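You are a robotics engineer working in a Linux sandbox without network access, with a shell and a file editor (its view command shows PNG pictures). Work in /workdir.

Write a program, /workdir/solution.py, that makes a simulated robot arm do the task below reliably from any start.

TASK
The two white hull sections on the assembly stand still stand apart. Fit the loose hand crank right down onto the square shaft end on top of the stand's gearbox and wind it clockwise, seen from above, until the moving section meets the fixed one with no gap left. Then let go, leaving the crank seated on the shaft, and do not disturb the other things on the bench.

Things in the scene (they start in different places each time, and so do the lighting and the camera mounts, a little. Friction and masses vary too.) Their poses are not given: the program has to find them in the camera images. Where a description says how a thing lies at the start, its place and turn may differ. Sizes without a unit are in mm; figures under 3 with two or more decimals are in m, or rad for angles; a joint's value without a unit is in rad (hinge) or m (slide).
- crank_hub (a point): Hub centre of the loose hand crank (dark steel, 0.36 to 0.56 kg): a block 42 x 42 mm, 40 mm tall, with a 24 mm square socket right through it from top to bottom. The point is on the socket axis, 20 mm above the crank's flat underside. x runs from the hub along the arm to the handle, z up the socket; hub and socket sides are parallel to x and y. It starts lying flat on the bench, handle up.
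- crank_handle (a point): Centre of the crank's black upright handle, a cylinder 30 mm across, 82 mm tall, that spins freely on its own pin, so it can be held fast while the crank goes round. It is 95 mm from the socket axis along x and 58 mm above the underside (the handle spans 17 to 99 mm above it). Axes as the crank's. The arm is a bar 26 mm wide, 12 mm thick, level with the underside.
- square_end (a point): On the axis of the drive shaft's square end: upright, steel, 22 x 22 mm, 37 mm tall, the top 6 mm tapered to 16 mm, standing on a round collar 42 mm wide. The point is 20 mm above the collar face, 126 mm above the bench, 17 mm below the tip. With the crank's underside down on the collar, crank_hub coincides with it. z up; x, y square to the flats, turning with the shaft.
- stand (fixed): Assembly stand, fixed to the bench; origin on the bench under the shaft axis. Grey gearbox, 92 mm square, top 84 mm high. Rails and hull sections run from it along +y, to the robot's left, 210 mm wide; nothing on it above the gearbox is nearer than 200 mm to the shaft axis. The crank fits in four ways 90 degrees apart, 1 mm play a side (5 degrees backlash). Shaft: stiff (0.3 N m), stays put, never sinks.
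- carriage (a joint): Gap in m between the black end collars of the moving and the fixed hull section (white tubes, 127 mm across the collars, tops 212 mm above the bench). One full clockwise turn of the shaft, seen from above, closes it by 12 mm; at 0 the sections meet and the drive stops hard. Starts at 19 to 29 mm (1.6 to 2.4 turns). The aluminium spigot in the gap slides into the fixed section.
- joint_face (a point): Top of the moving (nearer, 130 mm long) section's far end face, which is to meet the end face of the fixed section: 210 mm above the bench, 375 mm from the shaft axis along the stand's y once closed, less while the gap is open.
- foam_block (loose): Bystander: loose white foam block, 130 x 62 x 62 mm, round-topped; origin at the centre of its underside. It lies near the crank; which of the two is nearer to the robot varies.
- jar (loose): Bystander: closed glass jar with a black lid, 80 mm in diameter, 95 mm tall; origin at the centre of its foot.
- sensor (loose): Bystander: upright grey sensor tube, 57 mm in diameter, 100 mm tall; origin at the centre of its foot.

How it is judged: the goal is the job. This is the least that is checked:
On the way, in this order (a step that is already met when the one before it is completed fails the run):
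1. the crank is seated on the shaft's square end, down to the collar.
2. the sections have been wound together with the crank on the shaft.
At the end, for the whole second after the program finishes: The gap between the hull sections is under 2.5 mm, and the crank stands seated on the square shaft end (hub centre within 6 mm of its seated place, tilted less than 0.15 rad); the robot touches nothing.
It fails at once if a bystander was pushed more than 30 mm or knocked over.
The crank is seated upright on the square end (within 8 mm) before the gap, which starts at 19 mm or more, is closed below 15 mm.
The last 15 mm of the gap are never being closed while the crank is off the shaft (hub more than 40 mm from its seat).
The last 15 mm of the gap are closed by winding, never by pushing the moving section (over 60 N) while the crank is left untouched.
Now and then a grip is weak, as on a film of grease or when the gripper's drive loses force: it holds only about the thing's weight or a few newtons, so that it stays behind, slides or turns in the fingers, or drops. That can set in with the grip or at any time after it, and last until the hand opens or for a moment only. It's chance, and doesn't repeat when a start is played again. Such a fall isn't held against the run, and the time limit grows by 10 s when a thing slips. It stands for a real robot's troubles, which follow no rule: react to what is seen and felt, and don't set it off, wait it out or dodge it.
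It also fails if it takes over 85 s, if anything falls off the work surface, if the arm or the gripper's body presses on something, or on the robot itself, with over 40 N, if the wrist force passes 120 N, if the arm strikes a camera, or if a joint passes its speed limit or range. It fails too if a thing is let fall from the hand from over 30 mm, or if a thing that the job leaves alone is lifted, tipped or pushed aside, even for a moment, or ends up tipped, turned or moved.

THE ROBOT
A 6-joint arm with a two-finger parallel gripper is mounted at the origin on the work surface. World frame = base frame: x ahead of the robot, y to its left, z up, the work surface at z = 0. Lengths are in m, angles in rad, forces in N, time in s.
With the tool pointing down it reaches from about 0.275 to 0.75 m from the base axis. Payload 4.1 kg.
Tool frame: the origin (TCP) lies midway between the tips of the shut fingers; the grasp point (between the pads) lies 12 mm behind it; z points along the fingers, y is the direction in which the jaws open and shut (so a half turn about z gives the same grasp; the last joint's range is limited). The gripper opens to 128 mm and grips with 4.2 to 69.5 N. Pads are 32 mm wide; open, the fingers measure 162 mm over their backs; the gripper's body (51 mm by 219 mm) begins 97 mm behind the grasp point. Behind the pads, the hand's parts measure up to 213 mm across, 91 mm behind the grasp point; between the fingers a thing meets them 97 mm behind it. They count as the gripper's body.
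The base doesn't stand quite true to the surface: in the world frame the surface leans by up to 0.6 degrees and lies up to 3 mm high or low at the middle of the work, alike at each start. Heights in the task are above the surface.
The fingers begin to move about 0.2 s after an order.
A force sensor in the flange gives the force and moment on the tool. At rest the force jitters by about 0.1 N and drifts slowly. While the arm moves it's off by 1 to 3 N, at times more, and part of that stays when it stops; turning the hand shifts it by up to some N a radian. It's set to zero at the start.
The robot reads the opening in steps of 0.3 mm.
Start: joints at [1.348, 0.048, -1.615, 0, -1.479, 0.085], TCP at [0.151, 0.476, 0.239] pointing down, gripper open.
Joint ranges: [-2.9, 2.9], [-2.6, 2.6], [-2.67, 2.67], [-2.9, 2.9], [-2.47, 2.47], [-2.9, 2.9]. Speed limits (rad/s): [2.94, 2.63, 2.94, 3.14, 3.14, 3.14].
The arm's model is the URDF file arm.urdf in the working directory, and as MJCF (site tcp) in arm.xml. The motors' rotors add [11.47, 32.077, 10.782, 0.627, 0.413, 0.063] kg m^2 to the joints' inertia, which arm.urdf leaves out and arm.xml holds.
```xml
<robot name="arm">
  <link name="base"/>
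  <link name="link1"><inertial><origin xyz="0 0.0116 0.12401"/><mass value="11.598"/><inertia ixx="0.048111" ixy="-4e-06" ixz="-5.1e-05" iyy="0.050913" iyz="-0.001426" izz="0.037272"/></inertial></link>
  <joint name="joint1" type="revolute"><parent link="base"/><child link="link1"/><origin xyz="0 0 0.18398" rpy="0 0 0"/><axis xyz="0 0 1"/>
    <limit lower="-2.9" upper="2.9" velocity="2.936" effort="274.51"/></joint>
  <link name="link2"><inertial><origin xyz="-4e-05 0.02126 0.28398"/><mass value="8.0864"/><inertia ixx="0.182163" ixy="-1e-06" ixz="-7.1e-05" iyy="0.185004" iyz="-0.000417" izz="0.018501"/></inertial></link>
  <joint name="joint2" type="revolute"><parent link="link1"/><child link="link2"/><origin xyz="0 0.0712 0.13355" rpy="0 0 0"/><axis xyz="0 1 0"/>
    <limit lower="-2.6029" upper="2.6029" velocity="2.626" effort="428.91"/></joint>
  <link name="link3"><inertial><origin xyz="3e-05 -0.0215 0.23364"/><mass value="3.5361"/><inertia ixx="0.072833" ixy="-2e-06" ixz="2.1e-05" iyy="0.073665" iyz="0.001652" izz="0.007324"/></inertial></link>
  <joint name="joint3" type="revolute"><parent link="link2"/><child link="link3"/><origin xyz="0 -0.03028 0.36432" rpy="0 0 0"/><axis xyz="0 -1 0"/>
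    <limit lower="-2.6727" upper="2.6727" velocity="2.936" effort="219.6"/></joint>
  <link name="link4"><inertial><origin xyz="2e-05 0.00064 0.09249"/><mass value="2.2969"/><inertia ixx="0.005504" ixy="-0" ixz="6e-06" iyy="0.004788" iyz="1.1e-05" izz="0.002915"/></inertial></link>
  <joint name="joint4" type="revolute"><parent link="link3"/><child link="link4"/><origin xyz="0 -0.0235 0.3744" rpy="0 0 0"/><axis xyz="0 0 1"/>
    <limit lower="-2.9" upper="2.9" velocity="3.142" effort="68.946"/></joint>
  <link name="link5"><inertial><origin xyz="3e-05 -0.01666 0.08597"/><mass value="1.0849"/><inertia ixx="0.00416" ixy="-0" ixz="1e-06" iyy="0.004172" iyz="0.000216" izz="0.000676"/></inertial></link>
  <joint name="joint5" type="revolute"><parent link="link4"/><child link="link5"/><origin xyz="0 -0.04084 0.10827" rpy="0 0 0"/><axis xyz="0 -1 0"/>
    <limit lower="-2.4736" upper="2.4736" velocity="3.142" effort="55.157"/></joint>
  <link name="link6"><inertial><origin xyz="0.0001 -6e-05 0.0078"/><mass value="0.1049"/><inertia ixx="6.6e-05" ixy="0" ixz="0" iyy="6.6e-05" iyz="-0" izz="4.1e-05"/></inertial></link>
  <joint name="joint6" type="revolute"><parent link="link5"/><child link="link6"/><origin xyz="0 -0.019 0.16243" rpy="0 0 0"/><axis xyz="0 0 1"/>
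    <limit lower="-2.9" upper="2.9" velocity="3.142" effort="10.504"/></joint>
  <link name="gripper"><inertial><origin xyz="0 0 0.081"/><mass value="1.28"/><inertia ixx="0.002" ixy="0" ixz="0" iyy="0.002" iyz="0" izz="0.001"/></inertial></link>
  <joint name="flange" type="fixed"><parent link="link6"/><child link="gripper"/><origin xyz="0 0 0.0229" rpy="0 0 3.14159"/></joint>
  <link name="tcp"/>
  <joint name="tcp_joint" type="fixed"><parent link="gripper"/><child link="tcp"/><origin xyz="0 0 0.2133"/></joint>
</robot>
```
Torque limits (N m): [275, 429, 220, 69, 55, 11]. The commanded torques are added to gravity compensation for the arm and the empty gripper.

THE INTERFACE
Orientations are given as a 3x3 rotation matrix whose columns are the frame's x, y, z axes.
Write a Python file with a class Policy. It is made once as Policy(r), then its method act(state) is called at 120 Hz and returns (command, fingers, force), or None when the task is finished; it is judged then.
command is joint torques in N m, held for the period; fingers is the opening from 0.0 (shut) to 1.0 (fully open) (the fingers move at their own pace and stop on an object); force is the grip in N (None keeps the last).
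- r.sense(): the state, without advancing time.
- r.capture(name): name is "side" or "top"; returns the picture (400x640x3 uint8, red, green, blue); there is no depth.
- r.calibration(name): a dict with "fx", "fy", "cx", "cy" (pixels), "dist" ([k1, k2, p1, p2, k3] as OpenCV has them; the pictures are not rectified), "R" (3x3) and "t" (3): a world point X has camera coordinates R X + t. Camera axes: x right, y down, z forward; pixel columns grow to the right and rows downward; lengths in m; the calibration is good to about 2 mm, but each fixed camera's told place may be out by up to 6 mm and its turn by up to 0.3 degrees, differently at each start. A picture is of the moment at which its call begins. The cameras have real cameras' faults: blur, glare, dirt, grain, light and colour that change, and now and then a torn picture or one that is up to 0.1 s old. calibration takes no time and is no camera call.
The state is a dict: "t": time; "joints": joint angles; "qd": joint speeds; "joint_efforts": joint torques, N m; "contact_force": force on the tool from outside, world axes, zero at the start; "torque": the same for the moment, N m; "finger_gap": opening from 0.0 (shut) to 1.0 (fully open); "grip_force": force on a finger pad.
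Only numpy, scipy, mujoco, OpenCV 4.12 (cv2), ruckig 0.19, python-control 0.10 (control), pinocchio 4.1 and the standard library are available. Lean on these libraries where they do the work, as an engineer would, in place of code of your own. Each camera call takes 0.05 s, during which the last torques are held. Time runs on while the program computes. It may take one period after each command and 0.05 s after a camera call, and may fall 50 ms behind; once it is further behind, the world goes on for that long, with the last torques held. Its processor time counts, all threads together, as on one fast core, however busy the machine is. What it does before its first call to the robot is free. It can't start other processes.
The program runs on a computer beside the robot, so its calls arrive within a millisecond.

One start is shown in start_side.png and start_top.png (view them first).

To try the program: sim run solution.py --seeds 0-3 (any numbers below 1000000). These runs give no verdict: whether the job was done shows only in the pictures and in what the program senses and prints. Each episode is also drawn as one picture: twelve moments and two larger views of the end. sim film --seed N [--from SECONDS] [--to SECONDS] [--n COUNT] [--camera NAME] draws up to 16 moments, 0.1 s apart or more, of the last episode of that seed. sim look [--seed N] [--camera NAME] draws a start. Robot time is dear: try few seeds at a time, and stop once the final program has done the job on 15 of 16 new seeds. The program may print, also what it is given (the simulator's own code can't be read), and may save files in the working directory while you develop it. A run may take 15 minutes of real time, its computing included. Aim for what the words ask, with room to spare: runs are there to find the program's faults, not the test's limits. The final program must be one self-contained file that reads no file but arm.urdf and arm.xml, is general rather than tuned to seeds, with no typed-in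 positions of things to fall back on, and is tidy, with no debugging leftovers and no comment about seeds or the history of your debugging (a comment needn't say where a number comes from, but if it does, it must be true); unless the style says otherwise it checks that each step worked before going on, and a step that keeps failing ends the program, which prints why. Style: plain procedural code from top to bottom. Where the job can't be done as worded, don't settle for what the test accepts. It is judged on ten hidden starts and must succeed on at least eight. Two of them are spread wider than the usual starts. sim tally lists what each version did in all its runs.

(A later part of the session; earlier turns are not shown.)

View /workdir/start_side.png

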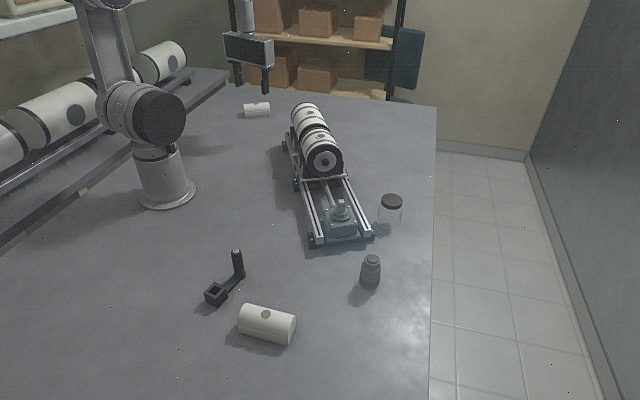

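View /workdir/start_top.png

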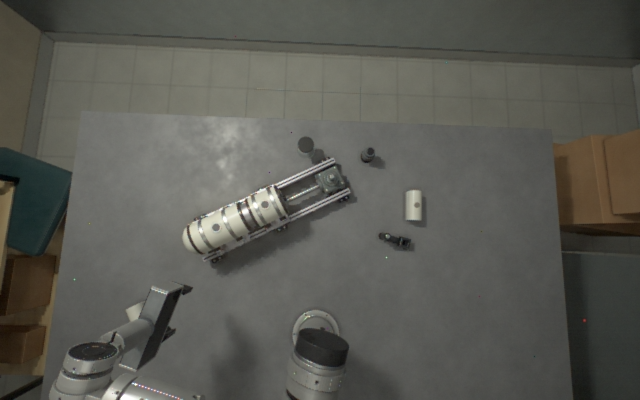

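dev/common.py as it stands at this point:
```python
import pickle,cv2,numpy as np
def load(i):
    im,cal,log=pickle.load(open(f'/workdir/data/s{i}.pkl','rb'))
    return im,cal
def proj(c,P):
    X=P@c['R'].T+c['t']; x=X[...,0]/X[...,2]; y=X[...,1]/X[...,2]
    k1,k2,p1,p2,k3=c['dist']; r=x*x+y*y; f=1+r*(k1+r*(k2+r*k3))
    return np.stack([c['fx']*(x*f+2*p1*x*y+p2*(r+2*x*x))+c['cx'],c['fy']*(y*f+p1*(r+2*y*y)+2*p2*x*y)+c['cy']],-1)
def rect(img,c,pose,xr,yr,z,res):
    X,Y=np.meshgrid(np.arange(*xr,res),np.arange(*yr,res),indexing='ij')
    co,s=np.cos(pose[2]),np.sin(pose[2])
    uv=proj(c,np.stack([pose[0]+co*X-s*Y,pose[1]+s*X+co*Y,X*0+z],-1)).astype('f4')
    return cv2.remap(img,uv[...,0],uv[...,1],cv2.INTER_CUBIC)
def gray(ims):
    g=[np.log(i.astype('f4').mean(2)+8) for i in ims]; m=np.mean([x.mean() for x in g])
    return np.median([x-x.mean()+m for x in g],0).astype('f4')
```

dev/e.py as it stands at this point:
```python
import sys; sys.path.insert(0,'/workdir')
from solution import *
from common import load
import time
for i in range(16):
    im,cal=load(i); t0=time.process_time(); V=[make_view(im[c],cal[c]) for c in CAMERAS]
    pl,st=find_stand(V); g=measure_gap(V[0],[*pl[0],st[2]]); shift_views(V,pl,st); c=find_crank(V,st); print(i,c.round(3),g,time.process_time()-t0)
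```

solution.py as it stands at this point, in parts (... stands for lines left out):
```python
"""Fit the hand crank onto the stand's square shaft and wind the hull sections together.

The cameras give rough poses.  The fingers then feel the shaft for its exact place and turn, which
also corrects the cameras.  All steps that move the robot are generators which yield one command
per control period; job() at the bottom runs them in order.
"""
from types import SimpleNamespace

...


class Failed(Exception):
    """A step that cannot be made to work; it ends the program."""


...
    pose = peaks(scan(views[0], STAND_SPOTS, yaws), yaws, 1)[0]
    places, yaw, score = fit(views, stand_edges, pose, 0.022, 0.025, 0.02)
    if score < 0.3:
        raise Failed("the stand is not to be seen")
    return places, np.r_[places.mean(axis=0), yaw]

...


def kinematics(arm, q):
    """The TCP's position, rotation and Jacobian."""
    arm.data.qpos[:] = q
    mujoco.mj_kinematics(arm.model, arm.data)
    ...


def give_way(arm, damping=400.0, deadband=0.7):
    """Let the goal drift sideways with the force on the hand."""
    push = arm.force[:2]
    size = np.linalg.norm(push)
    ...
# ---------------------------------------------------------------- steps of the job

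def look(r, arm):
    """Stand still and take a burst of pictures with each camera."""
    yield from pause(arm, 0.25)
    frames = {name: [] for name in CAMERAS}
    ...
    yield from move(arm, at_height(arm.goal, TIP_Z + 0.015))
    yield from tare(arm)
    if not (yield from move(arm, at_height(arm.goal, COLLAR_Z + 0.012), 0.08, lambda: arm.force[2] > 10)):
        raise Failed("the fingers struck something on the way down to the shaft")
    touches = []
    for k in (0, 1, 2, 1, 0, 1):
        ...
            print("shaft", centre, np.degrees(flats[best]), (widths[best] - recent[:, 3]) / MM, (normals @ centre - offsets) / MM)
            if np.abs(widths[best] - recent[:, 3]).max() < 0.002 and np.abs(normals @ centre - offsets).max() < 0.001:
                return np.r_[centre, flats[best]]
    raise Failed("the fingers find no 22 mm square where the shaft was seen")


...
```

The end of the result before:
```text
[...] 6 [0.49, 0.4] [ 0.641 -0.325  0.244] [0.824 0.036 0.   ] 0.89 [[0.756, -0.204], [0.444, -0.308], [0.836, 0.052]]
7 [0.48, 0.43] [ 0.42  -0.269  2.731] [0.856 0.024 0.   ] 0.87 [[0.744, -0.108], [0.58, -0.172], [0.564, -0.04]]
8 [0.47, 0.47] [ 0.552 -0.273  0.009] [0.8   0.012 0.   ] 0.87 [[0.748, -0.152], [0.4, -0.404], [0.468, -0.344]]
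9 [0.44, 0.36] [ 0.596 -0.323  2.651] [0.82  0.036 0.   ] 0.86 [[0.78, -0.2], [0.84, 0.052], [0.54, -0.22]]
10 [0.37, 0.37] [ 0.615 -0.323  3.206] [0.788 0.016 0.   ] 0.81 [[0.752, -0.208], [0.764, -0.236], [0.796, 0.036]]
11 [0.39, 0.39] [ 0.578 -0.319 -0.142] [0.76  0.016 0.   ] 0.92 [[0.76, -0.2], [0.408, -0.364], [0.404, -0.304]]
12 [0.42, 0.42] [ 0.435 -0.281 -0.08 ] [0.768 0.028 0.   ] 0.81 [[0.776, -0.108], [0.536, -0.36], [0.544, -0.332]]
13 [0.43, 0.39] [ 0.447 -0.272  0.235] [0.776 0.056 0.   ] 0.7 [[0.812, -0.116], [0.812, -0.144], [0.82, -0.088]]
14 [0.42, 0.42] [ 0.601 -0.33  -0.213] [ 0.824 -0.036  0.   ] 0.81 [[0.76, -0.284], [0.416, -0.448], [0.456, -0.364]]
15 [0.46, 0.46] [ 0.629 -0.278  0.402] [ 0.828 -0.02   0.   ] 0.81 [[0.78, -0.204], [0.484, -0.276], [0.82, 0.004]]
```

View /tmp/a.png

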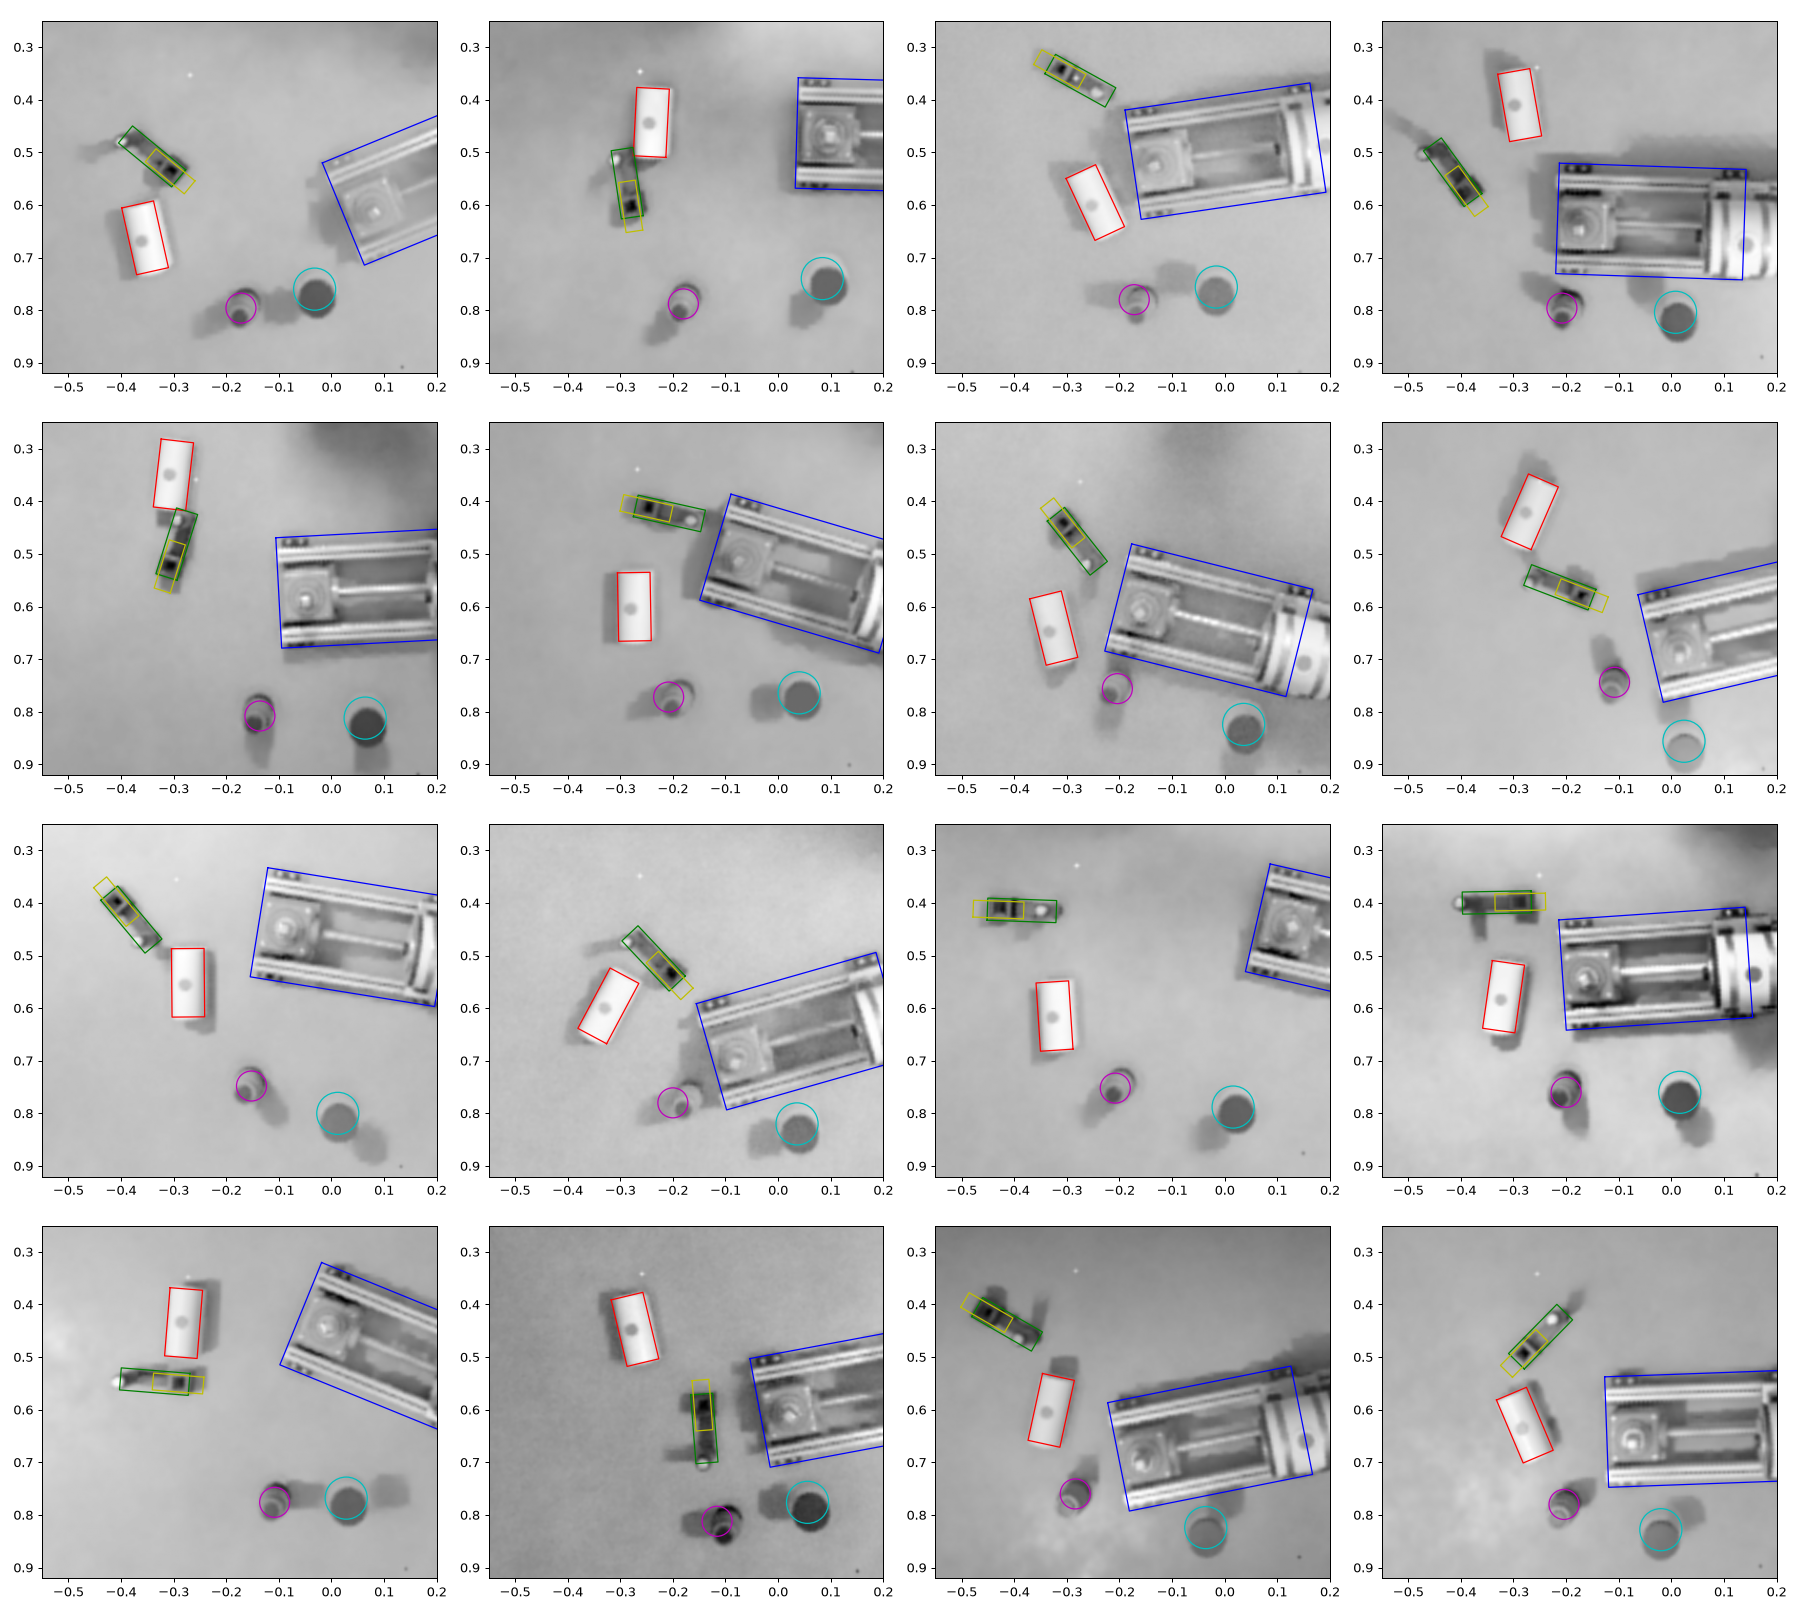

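```bash
cd /workdir; cat > solution.py <<'E'
"""Fit the hand crank onto the stand's square shaft and wind the hull sections together.

The cameras give rough poses.  The fingers then caliper the shaft for its exact place and turn,
which also corrects the cameras.  The steps that move the robot are generators that yield one
command per control period; job() at the bottom runs them in order.
"""
from types import SimpleNamespace

import cv2
import mujoco
import numpy as np
from ruckig import InputParameter, Ruckig, Synchronization, Trajectory
from scipy.spatial.transform import Rotation

cv2.setNumThreads(1)

X, Y, Z = np.eye(3)
MM = 1e-3
DT = 1 / 120
TURN = 2 * np.pi

# The things, in m.
HUB_WIDTH = 0.042
ARM_TOP = 0.012
THROW = 0.095
HANDLE_WIDTH = 0.030
SHAFT_WIDTH = 0.022
COLLAR_Z = 0.106
TIP_Z = 0.143
PITCH = 0.012

# The robot.
STROKE = 0.128
WRIST_TO_TCP = 0.399
EASY_REACH = 0.72
TRAVEL_Z = 0.25
TOOL_DOWN = np.array([[0, 1, 0], [1, 0, 0], [0, 0, -1]])
TORQUE_LIMITS = np.array([275, 429, 220, 69, 55, 11])
SERVO_RATE = 22.0

# The search: the part of the bench that is scanned, and the size of its cells.
CAMERAS = ("top", "side")
AREA = ((0.16, 0.96), (-0.66, 0.34))
GRID = 0.004


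class Failed(Exception):
    """A step that cannot be made to work; it ends the program."""


class Retry(Exception):
    """A step that went wrong; the robot lets go, looks again and carries on from what it sees."""


# ---------------------------------------------------------------- geometry

def rot_z(a):
    return np.array([[np.cos(a), -np.sin(a), 0], [np.sin(a), np.cos(a), 0], [0, 0, 1]])


def heading(a):
    return np.array([np.cos(a), np.sin(a)])


def bearing(v):
    return np.arctan2(v[1], v[0])


def wrap(a, period=TURN):
    return (a + period / 2) % period - period / 2


def unit(v):
    return v / np.linalg.norm(v, axis=-1, keepdims=True)


def to_world(pose, points):
    """A thing's pose is (x, y, yaw)."""
    return points @ rot_z(pose[2]).T + [pose[0], pose[1], 0]


def to_local(pose, points):
    return (points - np.array([pose[0], pose[1], 0])) @ rot_z(pose[2])


# ---------------------------------------------------------------- what the things look like (mm)
# Spots, for the coarse scan, are rows (x, y, z, weight): positive where the thing looks brighter
# than its surroundings.  Edges, for the fine fit, are rows (point, tangent, direction to the
# brighter side or zero if either may be brighter); they depend on where the camera's eye is.

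def lattice(xs, ys, zs, weight):
    return np.array([[x * MM, y * MM, z * MM, weight] for x in xs for y in ys for z in zs])


STAND_SPOTS = np.vstack([
    lattice([-80, -70, 70, 80], range(-45, 200, 20), [58], 1),
    lattice([-95, -55, 55, 95], range(-45, 200, 20), [58], -1),
    lattice([-100, -90, -80, -70, 70, 80, 90, 100], [-70], [58], -1),
    lattice([-30, 0, 30], [400, 415, 460, 505, 555], [207], 2),
    lattice([-30, -15, 0, 15, 30], [378, 580], [207], -2)])
CRANK_SPOTS = np.vstack([
    lattice([-14, 0, 14], [-14, 0, 14], [8, 30], -1),
    lattice([35, 50, 65, 80, 95], [-6, 6], [4], -1),
    lattice([89, 101], [-6, 6], [24, 42, 60, 78], -1)])
FOAM_SPOTS = np.vstack([
    lattice(range(-56, 57, 16), [-22, 0, 22], [48], 1),
    lattice(range(-56, 57, 16), [-44, 44], [31], -0.7),
    lattice([-78, 78], [-20, -7, 7, 20], [45], -0.7)])


def line(a, b, bright=(0, 0, 0), step=5):
    a, b = np.array(a, float), np.array(b, float)
    n = max(round(np.linalg.norm(b - a) / step), 2)
    points = a + np.outer((np.arange(n) + 0.5) / n, b - a)
    return np.hstack([points * MM, np.tile(unit(b - a), (n, 1)), np.tile(bright, (n, 1))])


def circle(centre, radius, outward=0, n=16):
    radial = np.c_[heading(np.arange(n) * TURN / n).T, np.zeros(n)]
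    return np.hstack([(centre + radius * radial) * MM, np.cross(Z, radial), outward * radial])


def square(half, z, outward=0):
    sides = [rot_z(k * TURN / 4) for k in range(4)]
    return np.vstack([line(s @ [half, -half, z], s @ [half, half, z], outward * s[:, 0]) for s in sides])


def stand_edges(eye):
    """The gearbox top with its screws, the shaft's tip, the fixed section's dot, the slotted rails."""
    edges = [square(44, 82), circle([0, 0, 143], 9, -1), circle([0, 480, 212], 13, 1)]
    for s in (-1, 1):
        edges.append(line([s * 63, -55, 58], [s * 87, -55, 58], Y, 2))
        for t in (-1, 1):
            edges += [line([s * 75 + t * 12, -50, 58], [s * 75 + t * 12, 190, 58], -t * X, 16),
                      line([s * 75 + t * 3.5, -45, 58], [s * 75 + t * 3.5, 190, 58], t * X, 16),
                      circle([s * 36, t * 36, 86], 4, -1, 6)]
    if eye[1] < -0.5:  # the dark cross beam under the rails' ends is in sight
        edges += [line([-100, -42, 0], [100, -42, 0], -Z), line([-52, -42, 19], [52, -42, 19], Z)]
        edges += [line([s * 63, -55, 32], [s * 87, -55, 32], Z, 3) for s in (-1, 1)]
    return np.vstack(edges)


def inside_crank(points):
    x, y, z = np.moveaxis(points / MM, -1, 0)
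    hub = (np.maximum(abs(x), abs(y)) < 21) & (z < 40)
    bar = (x > 0) & (x < 95) & (abs(y) < 13) & (z < 12)
    handle = (np.hypot(x - 95, y) < 15) & (z < 97)
    return (hub | bar | handle) & (z > 0)


def crank_edges(eye):
    """The crank's outline, its dark socket and the bright cap of its handle."""
    tops = np.vstack([square(21, 40)] + [line([21, s * 13, 12], [85, s * 13, 12]) for s in (-1, 1)])
    flank = 14.5 * unit(np.cross(Z, eye - THROW * X))
    edges = [tops, square(21, 0), circle([95, 0, 0], 16)]
    for s in (-1, 1):
        edges += [line([95, 0, 15] + s * flank, [95, 0, 90] + s * flank), line([21, s * 13, 0], [85, s * 13, 0])]
        edges += [line([s * 21, t * 21, 0], [s * 21, t * 21, 40]) for t in (-1, 1)]
    edges = np.vstack(edges)
    ray = unit(eye - edges[:, :3])
    across = unit(np.cross(ray, edges[:, 3:6]))
    depths = np.arange(-0.12, 0.12, 0.002)
    left, right = (inside_crank(edges[:, :3] + s * 0.002 * across + depths[:, None, None] * ray) for s in (1, -1))
    hidden = (left | right)[depths > 0.006].any(axis=0)
    used = left.any(axis=0) != right.any(axis=0)
    edges[:, 6:] = across * np.where(left.any(axis=0), -1, 1)[:, None]
    if ray[0, 2] < 0.8:  # seen at a slant, the top faces may shine brighter than the bench
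        edges[:len(tops), 6:] = 0
        used[:len(tops)] |= ~hidden[:len(tops)]
    return np.vstack([edges[used], square(12, 40, 1), circle([95, 0, 99], 9, -1, 12)])


def raised_crank_edges(lift):
    return lambda eye: crank_edges(eye - lift * Z) + np.r_[lift * Z, np.zeros(6)]


def foam_edges(eye):
    """The foam block's outline and the dot on its top."""
    ray = unit(eye[1:] - [0, 0.031])
    arc = [np.r_[0, 31 * heading(a)] + 31 * Z for a in np.linspace(0.3, np.pi - 0.3, 7)]
    edges = [circle([0, 0, 62], 12, 1)]
    for s in (-1, 1):
        out = s * np.array([0, ray[1], -ray[0]])
        rim, bright = (31 * (Z + out), -out) if out[2] > 0 else (31 * s * Y, np.zeros(3))
        edges.append(line(rim - 63 * X, rim + 63 * X, bright, 8))
        if s * eye[0] > 0.065:
            edges.append(line([s * 65, -30, 0], [s * 65, 30, 0]))
        else:
            edges += [line(a + s * 65 * X, b + s * 65 * X, -s * X) for a, b in zip(arc, arc[1:])]
    return np.vstack(edges)


# ---------------------------------------------------------------- vision

def project(cal, points):
    """Pixel columns and rows of world points, as float32 maps for cv2.remap."""
    p = points @ cal["R"].T + cal["t"]
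    x, y = p[..., 0] / p[..., 2], p[..., 1] / p[..., 2]
    k1, k2, p1, p2, k3 = cal["dist"]
    r2 = x * x + y * y
    radial = 1 + r2 * (k1 + r2 * (k2 + r2 * k3))
    u = x * radial + 2 * p1 * x * y + p2 * (r2 + 2 * x * x)
    v = y * radial + p1 * (r2 + 2 * y * y) + 2 * p2 * x * y
    return (cal["fx"] * u + cal["cx"]).astype("f4"), (cal["fy"] * v + cal["cy"]).astype("f4")


def make_view(frames, cal):
    """Merge a burst into one log-brightness picture, and its relief against the bench around."""
    logs = [np.log(cv2.cvtColor(frame, cv2.COLOR_RGB2GRAY).astype("f4") + 8) for frame in frames]
    grey = np.sort([g - g.mean() for g in logs], axis=0)[1:-1].mean(axis=0)
    grey = cv2.GaussianBlur(grey, (0, 0), 0.5)
    small = cv2.resize(grey, None, fx=0.5, fy=0.5, interpolation=cv2.INTER_AREA)
    bench = cv2.medianBlur(np.clip(small * 50 + 128, 0, 255).astype("u1"), 27)
    relief = grey - cv2.resize((bench.astype("f4") - 128) / 50, grey.shape[::-1])
    return SimpleNamespace(cal=dict(cal), grey=grey, relief=np.tanh(relief / 0.35))


def align_views(views, seen, true):
    """Shift each camera so that the point which it places at seen[i] comes out at true."""
    for view, place in zip(views, seen):
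        view.cal["t"] = view.cal["t"] + view.cal["R"] @ np.r_[place - true, 0]


def cells(pad=0, z=0.0):
    xs, ys = (lo + GRID * np.arange(-pad, round((hi - lo) / GRID) + pad) for lo, hi in AREA)
    return np.dstack(np.meshgrid(xs, ys, [z], indexing="ij"))


def scan(views, spots, yaws, count, stand=None):
    """The poses, off the stand if it is given, at which the spots match the pictures best."""
    places = cells()
    rows, columns = places.shape[:2]
    pad = int(np.hypot(spots[:, 0], spots[:, 1]).max() / GRID) + 2
    planes = {z: sum(cv2.remap(v.relief, *project(v.cal, cells(pad, z)), cv2.INTER_LINEAR) for v in views)
              for z in set(spots[:, 2])}
    score = np.zeros((len(yaws), rows, columns), "f4")
    for layer, yaw in zip(score, yaws):
        shifts = np.rint(spots[:, :2] @ rot_z(yaw)[:2, :2].T / GRID).astype(int) + pad
        for (i, j), z, weight in zip(shifts, spots[:, 2], spots[:, 3]):
            cv2.scaleAdd(planes[z][i:i + rows, j:j + columns], weight, layer, layer)
    if stand is not None:
        local = to_local(stand, places)
        score[:, (np.abs(local[..., 0]) < 0.11) & (local[..., 1] > -0.06)] = -np.inf
    poses = []
    for _ in range(count):
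        k, i, j = np.unravel_index(score.argmax(), score.shape)
        poses.append(np.r_[places[i, j, :2], yaws[k]])
        score[np.abs(wrap(yaws - yaws[k])) < 0.6, max(i - 6, 0):i + 7, max(j - 6, 0):j + 7] = -np.inf
    return poses


def edge_scorer(view, model, pose, width):
    """A function rating poses near this one by the contrast at width pixels either side of the edges."""
    eye = to_local(pose, -view.cal["R"].T @ view.cal["t"])
    edges = model(eye)
    ray = eye - edges[:, :3]
    across = unit(np.cross(ray, edges[:, 3:6])) * np.linalg.norm(ray, axis=1, keepdims=True) * width / view.cal["fx"]
    sign = np.sign(np.sum(across * edges[:, 6:], axis=1))
    points = np.vstack([edges[:, :3] + across, edges[:, :3] - across])

    def score(places, yaw):
        world = points @ rot_z(yaw).T + np.c_[places, np.zeros(len(places))][:, None]
        a, b = np.hsplit(cv2.remap(view.grey, *project(view.cal, world), cv2.INTER_LINEAR), 2)
        contrast = (a - b) / (np.abs(a - b) + 0.25)
        return np.where(sign, sign * contrast, np.abs(contrast)).mean(axis=1)
    return score


def fit(views, model, pose, reach, turn, slack):
    """Refine a pose in both views, coarse to fine; they may disagree on the place by about slack."""
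    places, yaw = np.tile(pose[:2], (2, 1)), pose[2]
    for width, step, n, turn_step in ((1.3, 0.0025, round(reach / 0.0025), turn / 2),
                                      (0.9, 0.001, 3, turn / 6), (0.8, 0.0004, 2, turn / 18)):
        grids = [p + step * np.mgrid[-n:n + 1, -n:n + 1].reshape(2, -1).T for p in places]
        scorers = [edge_scorer(view, model, [*p, yaw], width) for view, p in zip(views, places)]
        penalty = 0.01 * np.sum((grids[0][:, None] - grids[1]) ** 2, axis=2) / slack ** 2
        trials = []
        for a in yaw + turn_step * np.arange(-2, 3):
            total = (scorers[0](grids[0], a)[:, None] + scorers[1](grids[1], a)) / 2 - penalty
            i, j = np.unravel_index(total.argmax(), total.shape)
            trials.append((total[i, j], a, np.array([grids[0][i], grids[1][j]])))
        score, yaw, places = max(trials, key=lambda trial: trial[0])
    return SimpleNamespace(pose=np.r_[places.mean(axis=0), yaw], places=places, score=score)


def best_of(fits):
    return max(fits, key=lambda found: found.score)


def find_stand(views):
    guesses = scan(views[:1], STAND_SPOTS, np.arange(-0.9, 0.9, 0.025), 2)
    return best_of(fit(views, stand_edges, guess, 0.022, 0.025, 0.02) for guess in guesses)


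def find_foam(views, stand):
    guesses = scan(views, FOAM_SPOTS, np.arange(24) * np.pi / 24, 2, stand)
    return best_of(fit(views, foam_edges, guess, 0.02, 0.16, 0.003) for guess in guesses)


def find_crank_on_bench(views, stand):
    guesses = scan(views, CRANK_SPOTS, np.arange(48) * TURN / 48, 8, stand)
    found = best_of(fit(views, crank_edges, guess, 0.012, 0.16, 0.003) for guess in guesses)
    found = fit(views, crank_edges, found.pose, 0.005, 0.08, 0.003)
    found.lift = 0.0
    return found


def find_crank_on_shaft(views, stand):
    """Try the crank at every turn and height on the shaft; lift is the height of its underside."""
    trials = []
    for yaw in np.arange(0, TURN, TURN / 72):
        shapes = [edge_scorer(view, raised_crank_edges(COLLAR_Z), [*stand[:2], yaw], 1.3) for view in views]
        trials.append((sum(shape(stand[None, :2], yaw)[0] for shape in shapes), yaw))
    fits = []
    for lift in np.linspace(COLLAR_Z, TIP_Z, 7):
        fits.append(fit(views, raised_crank_edges(lift), [*stand[:2], max(trials)[1]], 0.002, 0.1, 0.0015))
        fits[-1].lift = lift
    return best_of(fits)


def measure_gap(views, stand):
    """The dots on top of the two sections are 171 mm apart when the sections meet."""
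    offsets = np.mgrid[-6:6.1:1, -45:10:0.25].reshape(2, -1).T * MM
    places = stand[:2] + offsets @ rot_z(stand[2])[:2, :2].T
    shifts = []
    for y in (480, 480 - 171):
        score = edge_scorer(views[0], lambda eye: circle([0, y, 212], 13, 1, 32), stand, 1.0)
        shifts.append(offsets[score(places, stand[2]).argmax(), 1])
    return shifts[0] - shifts[1]


# ---------------------------------------------------------------- motion
# A hand pose is (x, y, z of the TCP, direction of the jaws, lean of the tool about that direction).

def make_arm():
    """The arm's model, and the state of its servo, gripper and force sensor."""
    model = mujoco.MjModel.from_xml_path("arm.xml")
    model.opt.gravity[:] = 0
    return SimpleNamespace(model=model, data=mujoco.MjData(model), state=None, hand=None, goal=None,
                           q_goal=None, qd_goal=np.zeros(6), qdd_goal=np.zeros(6), integral=np.zeros(6),
                           gap=STROKE, opening=STROKE, grip=20.0,
                           force=np.zeros(3), slow_force=np.zeros(3), force_zero=np.zeros(3))


def kinematics(arm, q):
    """The TCP's position, rotation and Jacobian."""
    arm.data.qpos[:] = q
    mujoco.mj_kinematics(arm.model, arm.data)
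    mujoco.mj_comPos(arm.model, arm.data)
    jacobian = np.zeros((6, 6))
    mujoco.mj_jacSite(arm.model, arm.data, jacobian[:3], jacobian[3:], 0)
    return arm.data.site_xpos[0].copy(), arm.data.site_xmat[0].reshape(3, 3).copy(), jacobian


def step_to_goal(arm):
    """One Newton step of inverse kinematics from the last joint goal."""
    position, rotation, jacobian = kinematics(arm, arm.q_goal)
    wanted = Rotation.from_euler("ZX", arm.goal[3:]).as_matrix() @ TOOL_DOWN
    twist = Rotation.from_matrix(wanted @ rotation.T).as_rotvec()
    return np.linalg.solve(jacobian, np.r_[arm.goal[:3] - position, twist])


def take_state(arm, state):
    position, rotation, _ = kinematics(arm, state["joints"])
    jaws = bearing(rotation[:, 1])
    if arm.goal is None:
        arm.goal, arm.q_goal = np.r_[position, jaws, 0], np.array(state["joints"])
        arm.q_goal += step_to_goal(arm)
    arm.state, arm.gap = state, state["finger_gap"] * STROKE
    arm.hand = np.r_[position, arm.goal[3] + wrap(jaws - arm.goal[3]), arm.goal[4]]
    force = state["contact_force"] - arm.force_zero
    arm.force += 0.5 * (force - arm.force)
    arm.slow_force += 0.12 * (force - arm.slow_force)


def tick(arm):
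    """One period of computed-torque servoing to arm.goal."""
    step = step_to_goal(arm)
    step *= min(1, 2.3 * DT / max(np.abs(step).max(), 1e-9))
    arm.qdd_goal += 0.5 * (np.clip((step / DT - arm.qd_goal) / DT, -10, 10) - arm.qdd_goal)
    arm.qd_goal = step / DT
    error = arm.q_goal - arm.state["joints"]
    arm.q_goal = arm.q_goal + step
    arm.integral = np.clip(arm.integral + 5 * error * DT, -0.02, 0.02)
    arm.data.qpos[:], arm.data.qvel[:] = arm.state["joints"], arm.qd_goal
    arm.data.qacc[:] = (arm.qdd_goal + SERVO_RATE ** 2 * (error + arm.integral)
                        + 1.8 * SERVO_RATE * (arm.qd_goal - arm.state["qd"]))
    mujoco.mj_inverse(arm.model, arm.data)
    yield np.clip(arm.data.qfrc_inverse, -TORQUE_LIMITS, TORQUE_LIMITS), arm.opening / STROKE, arm.grip


def pause(arm, seconds):
    for _ in range(round(seconds / DT)):
        yield from tick(arm)


def tare(arm):
    """Stand still and zero the force; returns the force that was on the hand."""
    yield from pause(arm, 0.1)
    readings = []
    for _ in range(10):
        yield from tick(arm)
        readings.append(arm.state["contact_force"])
    force = np.mean(readings, axis=0) - arm.force_zero
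    arm.force_zero, arm.force, arm.slow_force = arm.force_zero + force, np.zeros(3), np.zeros(3)
    return force


def move(arm, target, speed=0.55, resistance=np.inf):
    """Move in a straight line; returns False if a force over resistance cut the move short."""
    plan, path = InputParameter(5), Trajectory(5)
    plan.current_position, plan.target_position = list(arm.goal), list(target)
    plan.max_velocity = [speed] * 3 + [1.8, 0.8]
    plan.max_acceleration = [1.6] * 3 + [8, 3]
    plan.max_jerk = [14] * 3 + [70, 30]
    plan.synchronization = Synchronization.Phase
    Ruckig(5).calculate(plan, path)
    for t in np.arange(DT, path.duration + DT, DT):
        if np.linalg.norm(arm.force) > resistance:
            return False
        arm.goal = np.array(path.at_time(min(t, path.duration))[0])
        yield from tick(arm)
    return True


def move_z(arm, z, speed=0.55, resistance=np.inf):
    return (yield from move(arm, [*arm.goal[:2], z, *arm.goal[3:]], speed, resistance))


def easy_jaws(arm, place, jaws, period=np.pi):
    """Of the jaw directions a period apart, the one that has the last joint nearest mid-range there."""
    middle = arm.goal[3] + arm.q_goal[5] + bearing(place) - bearing(arm.goal)
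    return middle + wrap(jaws - middle, period)


def give_way(arm):
    """Let the goal drift sideways with the force on the hand."""
    push = np.linalg.norm(arm.slow_force[:2])
    if push > 0.7:
        arm.goal[:2] += arm.slow_force[:2] / push * min((push - 0.7) / 400, 0.04) * DT


def close_fingers(arm, grip):
    """Shut the fingers and let the hand centre itself on the thing between them."""
    arm.opening, arm.grip = 0.0, grip
    history = []
    while len(history) < 2.5 / DT:
        give_way(arm)
        yield from tick(arm)
        history.append(np.r_[arm.gap, arm.goal[:2]])
        if len(history) > 0.5 / DT and np.ptp(history[-20:], axis=0).max() < 0.00035:
            return


def open_fingers(arm, opening):
    arm.opening, arm.grip = opening, max(arm.grip, 15)
    for _ in range(round(1.5 / DT)):
        yield from tick(arm)
        if arm.gap > opening - 0.003:
            return


def holds(arm, width):
    return abs(arm.gap - width) < 0.003


# ---------------------------------------------------------------- the steps of the job

def look(r, arm):
    """Stand still and take a burst of pictures with each camera."""
    yield from pause(arm, 0.25)
    frames = {name: [] for name in CAMERAS}
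    for name in CAMERAS * 5:
        yield np.zeros(6), arm.opening / STROKE, arm.grip
        frames[name].append(r.capture(name))
    return [make_view(frames[name], r.calibration(name)) for name in CAMERAS]


def see_stand(r, arm):
    for _ in range(3):
        views = yield from look(r, arm)
        found = find_stand(views)
        print("DBG stand", found)
        if found.score > 0.3:
            return views, found
    raise Failed("the stand is not to be seen")


def feel_shaft(arm, place):
    """Caliper the square end from three sides; returns its pose, with the yaw of one of its flats."""
    arm.opening = 0.07
    jaws = easy_jaws(arm, place, 0, np.pi / 3)
    yield from move_z(arm, TRAVEL_Z)
    yield from move(arm, [*place, TRAVEL_Z, jaws - np.pi / 3, 0])
    yield from move_z(arm, TIP_Z + 0.015)
    yield from tare(arm)
    if not (yield from move_z(arm, COLLAR_Z + 0.012, 0.08, 12)):
        raise Failed("the fingers struck something on the way down to the shaft")
    touches = []
    for side in (-1, 0, 1, -1, 0, 1):
        yield from move(arm, [*arm.goal[:3], jaws + side * np.pi / 3, 0])
        yield from tare(arm)
        yield from close_fingers(arm, 15)
        touches.append([*arm.hand[:2], arm.hand[3], arm.gap])
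        yield from open_fingers(arm, 0.05)
        if len(touches) >= 3:
            x, y, angles, widths = np.transpose(touches[-3:])
            normals = heading(angles).T
            offsets = np.sum(normals * np.c_[x, y], axis=1)
            centre = np.linalg.lstsq(normals, offsets)[0]
            yaws = np.radians(np.arange(0, 90, 0.25))
            misfit = SHAFT_WIDTH * np.abs(heading(yaws[:, None] - angles)).sum(axis=0) - widths
            best = misfit.std(axis=1).argmin()
            print("DBG shaft", (centre - place) / MM, np.degrees(yaws[best]), widths / MM, misfit[best] / MM, (normals @ centre - offsets) / MM)
            if np.abs(misfit[best]).max() < 0.002 and np.abs(normals @ centre - offsets).max() < 0.001:
                return np.r_[centre, yaws[best]]
    raise Failed("the fingers find no 22 mm square where the shaft was seen")


def grip_hub(arm, crank):
    """Grip the hub along the crank's arm, with one fingertip just above the arm, found by touch."""
    arm.opening = 0.06
    over = max(crank.lift + 0.115, 0.17)
    yield from move_z(arm, max(over, arm.goal[2]))
    yield from move(arm, [*crank.pose[:2], arm.goal[2], easy_jaws(arm, crank.pose, crank.pose[2]), 0])
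    yield from move_z(arm, crank.lift + 0.075, 0.3)
    yield from tare(arm)
    if not (yield from move_z(arm, crank.lift + ARM_TOP + 0.008, 0.08, 10)):
        raise Retry("the fingers struck something on the way down to the hub")
    if (yield from move_z(arm, crank.lift + ARM_TOP - 0.012, 0.015, 6)):
        raise Retry("the crank's arm is not where it was seen")
    print("DBG arm top", arm.hand)
    yield from move_z(arm, arm.hand[2] + 0.0015)
    yield from tare(arm)
    yield from close_fingers(arm, 65)
    if not holds(arm, HUB_WIDTH):
        raise Retry("the fingers missed the hub")


def way_from_foam(crank, foam):
    """A small step that takes the crank's handle away from the foam block, if it stands close to it."""
    handle = to_local(foam, to_world(crank, THROW * X))
    away = (rot_z(foam[2]) @ (handle - np.clip(handle, [-0.065, -0.031, 0], [0.065, 0.031, 0])))[:2]
    return 0.006 * unit(away) if 0 < np.linalg.norm(away) < 0.03 else np.zeros(2)


def carry_crank(arm, shaft, sidestep):
    """Lift the crank, weigh it, and hold it over the shaft, square to the flats."""
    picked = arm.goal.copy()
    yield from tare(arm)
    yield from move(arm, picked + [*sidestep, 0.012, 0, 0], 0.1)
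    weight = -(yield from tare(arm))[2]
    print("DBG weight", weight, sidestep, arm.gap)
    if weight < 2 or not holds(arm, HUB_WIDTH):
        yield from move_z(arm, picked[2], 0.03, 15)
        raise Retry("the crank did not come up with the hand")
    over = picked[2] + TIP_Z + 0.03
    yield from move_z(arm, over, 0.35)
    if holds(arm, HUB_WIDTH):
        jaws = picked[3] + wrap(shaft[2] - picked[3], TURN / 4)
        yield from move(arm, [*shaft[:2], over, jaws, 0], 0.4)
    if not holds(arm, HUB_WIDTH):
        raise Retry("the crank slipped from the hand")


def press_down(arm, seat_z):
    """Press the crank down, giving way sideways and rocking it if it sticks; returns whether it is home."""
    jaws, level, stuck = arm.goal[3], arm.hand[2], 0.0
    while stuck < 1.6:
        if not holds(arm, HUB_WIDTH):
            raise Retry("the crank slipped from the hand")
        home = arm.hand[2] < seat_z + 0.004
        if home and stuck > 0.3:
            return True
        if arm.hand[2] < seat_z - 0.008:
            raise Retry("the crank went down past the shaft")
        if arm.hand[2] < level - 0.0007:
            level, stuck = arm.hand[2], 0.0
        stuck += DT
        rock = 0.14 * np.sin(TURN * (stuck - 0.4) / 1.2) if stuck > 0.4 else arm.goal[3] - jaws
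        arm.goal[3] += np.clip(jaws + rock - arm.goal[3], -0.8 * DT, 0.8 * DT)
        arm.goal[2] -= np.clip((24 - arm.force[2]) / 1000, -0.02, 0.024) * DT
        give_way(arm)
        yield from tick(arm)
    return False


def seat_crank(arm, seat_z):
    """Press the crank onto the shaft; if its rim lands on the tip, try to either side along the pads."""
    above = arm.goal.copy()
    for offset in (0, 0.005, -0.005):
        yield from move(arm, above + [*offset * heading(above[3] + TURN / 4), 0, 0, 0], 0.1)
        yield from tare(arm)
        home = yield from press_down(arm, seat_z)
        print("DBG press", arm.state["t"], home, (arm.hand - above)[:4] / MM, (arm.hand[2] - seat_z) / MM)
        if home:
            return True
        above[2] = max(arm.hand[2], seat_z + TIP_Z - COLLAR_Z) + 0.008
        yield from move_z(arm, above[2], 0.05)
    return False


def put_back(arm, picked):
    """Set the crank down where it was picked up."""
    yield from move_z(arm, picked[2] + TIP_Z + 0.03, 0.2)
    yield from move(arm, [*picked[:2], arm.goal[2], *picked[3:]], 0.4)
    yield from move_z(arm, picked[2] + 0.03, 0.3)
    yield from tare(arm)
    yield from move_z(arm, picked[2] - 0.005, 0.025, 12)


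def fit_crank(arm, crank, shaft, sidestep):
    """Get the crank, from the bench or from part way down the shaft, onto the collar; returns its yaw."""
    yield from grip_hub(arm, crank)
    picked = arm.goal.copy()
    if crank.lift == 0:
        yield from carry_crank(arm, shaft, sidestep)
    if not (yield from seat_crank(arm, picked[2] - crank.lift + COLLAR_Z - 0.0015)):
        if crank.lift == 0:
            yield from put_back(arm, picked)
        raise Retry("the crank would not go down on the shaft")
    yield from move_z(arm, arm.hand[2] + 0.0003)
    yield from open_fingers(arm, 0.06)
    return crank.pose[2] + arm.hand[3] - picked[3]


def grip_handle(arm, shaft, yaw):
    """Grip the handle; the tool leans outwards if the far side of the circle is at the end of the reach."""
    arm.opening = 0.07
    jaws = easy_jaws(arm, shaft, bearing(shaft) + TURN / 4)
    lean = np.arcsin(max(np.hypot(*shaft[:2]) + THROW - EASY_REACH, 0) / WRIST_TO_TCP)
    lean *= np.sign(np.sin(bearing(shaft) - jaws))
    yield from move_z(arm, max(arm.goal[2], COLLAR_Z + 0.12))
    yield from move(arm, [*shaft[:2] + THROW * heading(yaw), arm.goal[2], jaws, lean])
    yield from tare(arm)
    if not (yield from move_z(arm, COLLAR_Z + 0.05, 0.12, 15)):
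        raise Retry("the fingers struck something on the way down to the handle")
    yield from tare(arm)
    yield from close_fingers(arm, 50)
    print("DBG handle", arm.gap, (arm.hand[:2] - shaft[:2] - THROW * heading(yaw)) / MM, lean)
    if not holds(arm, HANDLE_WIDTH):
        raise Retry("the fingers missed the handle")


def wind(arm, shaft, gap):
    """Take the handle round clockwise, slowly at the last, until the drive stops hard."""
    yaw = bearing(arm.goal[:2] - shaft[:2])
    centre, height = arm.goal[:2] - THROW * heading(yaw), arm.goal[2]
    wound, speed = 0.0, 0.0
    while arm.force[:2] @ heading(yaw + TURN / 4) < 25:
        if not holds(arm, HANDLE_WIDTH):
            raise Retry("the handle slipped from the hand")
        if wound > gap + PITCH / 2:
            raise Retry("the drive did not come to its stop")
        speed += np.clip((0.15 if wound < gap - 0.002 else 0.05) - speed, -0.3 * DT, 0.3 * DT)
        yaw -= speed * DT / THROW
        wound += speed * DT / THROW / TURN * PITCH
        centre += heading(yaw) * (arm.slow_force[:2] @ heading(yaw)) / 1000 * DT
        arm.goal[:2] = centre + THROW * heading(yaw)
        rising = arm.goal[2] + (arm.slow_force[2] - 4) / 2000 * DT
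        arm.goal[2] = np.clip(rising, height - 0.006, height + 0.006)
        yield from tick(arm)
    print("DBG wound", arm.state["t"], wound, gap)
    for _ in range(round(0.5 / DT)):
        give_way(arm)
        yield from tick(arm)


def withdraw(arm, home):
    """Let go, rise straight up and clear the cameras' view."""
    yield from open_fingers(arm, 0.06 if arm.goal[2] < COLLAR_Z else 0.07)
    yield from move_z(arm, TRAVEL_Z)
    yield from move(arm, home)


def job(r, arm):
    home = np.r_[arm.goal[:2], TRAVEL_Z, arm.goal[3:]]
    views, seen = yield from see_stand(r, arm)
    shaft = yield from feel_shaft(arm, seen.pose[:2])
    stand = np.r_[shaft[:2], seen.pose[2]]
    yield from move_z(arm, TIP_Z + 0.03)
    stopped, trouble = False, "nothing was tried"
    for _ in range(7):
        yield from pause(arm, 0.15)
        yield np.zeros(6), arm.opening / STROKE, arm.grip
        align_views(views, seen.places, stand[:2])
        gap = measure_gap(views, stand)
        crank = find_crank_on_shaft(views, stand)
        print("DBG on shaft", crank, gap)
        if crank.score < 0.33:
            crank = find_crank_on_bench(views, stand)
            print("DBG on bench", crank)
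        seated = abs(crank.lift - COLLAR_Z) < 0.008
        if seated and stopped and gap < 0.002:
            print(f"Done: the drive is at its stop, the gap measures {gap / MM:.1f} mm, the crank is seated.")
            return
        try:
            if crank.score < 0.33:
                raise Retry("the crank is not to be seen upright on the bench or on the shaft")
            yaw = crank.pose[2]
            if not seated:
                yaw = yield from fit_crank(arm, crank, shaft, way_from_foam(crank.pose, find_foam(views, stand).pose))
            yield from grip_handle(arm, shaft, yaw)
            yield from wind(arm, shaft, gap)
            stopped, trouble = True, "the drive stops, but the job does not look done"
        except Retry as reason:
            stopped, trouble = False, str(reason)
            print(f"At {arm.state['t']:.1f} s: {trouble}.")
        yield from withdraw(arm, home)
        views = yield from look(r, arm)
    raise Failed(trouble)


class Policy:
    def __init__(self, r):
        self.arm = make_arm()
        self.steps = job(r, self.arm)

    def act(self, state):
        take_state(self.arm, state)
        try:
            return next(self.steps, None)
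        except Failed as reason:
            print(f"Stopped at {state['t']:.1f} s: {reason}.")
            return None
E
cat > dev/e.py <<'E'
import sys; sys.path.insert(0,'/workdir')
from solution import *
from common import load
import time,pickle,glob
np.set_printoptions(precision=3,suppress=True)
def one(V,name):
    t=[time.process_time()]
    s=find_stand(V); t.append(time.process_time()); align_views(V,s.places,s.pose[:2]); g=measure_gap(V,s.pose)
    a=find_crank_on_shaft(V,s.pose); t.append(time.process_time()); c=find_crank_on_bench(V,s.pose);t.append(time.process_time()); f=find_foam(V,s.pose);t.append(time.process_time())
    print(name,f'stand {s.score:.2f} gap {g*1e3:.1f} shaft {a.score:.2f} {a.lift:.3f} {a.pose[2]:.2f} bench {c.score:.2f}',c.pose,f'foam {f.score:.2f}',way_from_foam(c.pose,f.pose)*1e3,np.diff(t).round(1))
if __name__=='__main__':
  if len(sys.argv)<2:
    for i in range(16):
        im,cal=load(i); one([make_view(im[c],cal[c]) for c in CAMERAS],i)
  for f in sorted(glob.glob('/workdir/data/log_*.pkl')):
    L,im,cal=pickle.load(open(f,'rb'))
    for k in range(0,len(im)-9,10): one([make_view([x for n,x in im[k:k+10] if n==c],cal[c]) for c in CAMERAS],f[18:-4]+':%d'%k)
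E
cd dev; OMP_NUM_THREADS=1 python e.py
```

```text
0 stand 0.50 gap 23.5 shaft 0.16 0.143 4.93 bench 0.62 [ 0.536 -0.306  4.027] foam 0.41 [0. 0.] [1.2 1.2 1.1 0.2]
1 stand 0.47 gap 23.0 shaft 0.17 0.118 1.44 bench 0.51 [ 0.603 -0.28   3.286] foam 0.47 [ 0.619 -5.968] [1.1 1.9 1.  0.2]
2 stand 0.57 gap 20.2 shaft 0.15 0.131 3.45 bench 0.60 [ 0.342 -0.314  1.056] foam 0.55 [0. 0.] [1.  1.1 0.9 0.2]
3 stand 0.53 gap 25.5 shaft 0.16 0.118 3.03 bench 0.63 [ 0.574 -0.389  3.772] foam 0.43 [0. 0.] [1.  1.2 1.1 0.3]
4 stand 0.50 gap 21.5 shaft 0.12 0.137 1.56 bench 0.59 [ 0.524 -0.307  2.842] foam 0.42 [ 5.96  -0.692] [1.1 1.1 0.9 0.2]
5 stand 0.46 gap 26.5 shaft 0.11 0.118 4.96 bench 0.56 [ 0.413 -0.25   1.347] foam 0.36 [0. 0.] [1.1 1.2 1.  0.3]
6 stand 0.53 gap 23.5 shaft 0.13 0.118 6.10 bench 0.60 [ 0.441 -0.308  0.665] foam 0.49 [0. 0.] [1.4 1.2 1.  0.2]
7 stand 0.52 gap 18.5 shaft 0.17 0.143 1.47 bench 0.62 [ 0.58  -0.17   4.342] foam 0.48 [0. 0.] [1.1 1.8 1.  0.2]
8 stand 0.53 gap 22.3 shaft 0.13 0.118 1.23 bench 0.66 [ 0.398 -0.409  0.705] foam 0.47 [0. 0.] [1.  1.8 1.3 0.2]
9 stand 0.49 gap 20.5 shaft 0.13 0.137 5.02 bench 0.58 [ 0.535 -0.205  3.972] foam 0.44 [0. 0.] [1.  1.4 1.3 0.2]
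10 stand 0.45 gap 21.0 shaft 0.10 0.112 2.03 bench 0.48 [ 0.413 -0.43   1.535] foam 0.37 [0. 0.] [1.1 1.4 0.9 0.2]
11 stand 0.48 gap 22.8 shaft 0.09 0.112 3.47 bench 0.51 [ 0.398 -0.287  4.73 ] foam 0.39 [0. 0.] [1.  1.1 0.9 0.2]
12 stand 0.44 gap 26.2 shaft 0.10 0.106 1.95 bench 0.55 [ 0.55  -0.291  4.628] foam 0.42 [0. 0.] [1.  1.1 0.8 0.2]
13 stand 0.55 gap 24.8 shaft 0.10 0.143 4.34 bench 0.57 [ 0.591 -0.143  0.064] foam 0.43 [0. 0.] [0.9 1.1 0.8 0.2]
14 stand 0.53 gap 25.8 shaft 0.10 0.124 3.40 bench 0.57 [ 0.415 -0.452  1.043] foam 0.42 [0. 0.] [1.  1.1 0.8 0.2]
15 stand 0.52 gap 19.5 shaft 0.09 0.137 2.33 bench 0.57 [ 0.493 -0.28   2.365] foam 0.46 [0. 0.] [0.9 1.1 0.9 0.2]
26172:0 stand 0.50 gap 23.5 shaft 0.16 0.143 4.93 bench 0.62 [ 0.536 -0.306  4.018] foam 0.41 [0. 0.] [1.  1.1 0.8 0.2]
26172:10 stand 0.43 gap 0.2 shaft 0.37 0.106 4.18 bench 0.20 [ 0.793 -0.174  1.393] foam 0.41 [0. 0.] [0.9 1.1 0.8 0.2]
```

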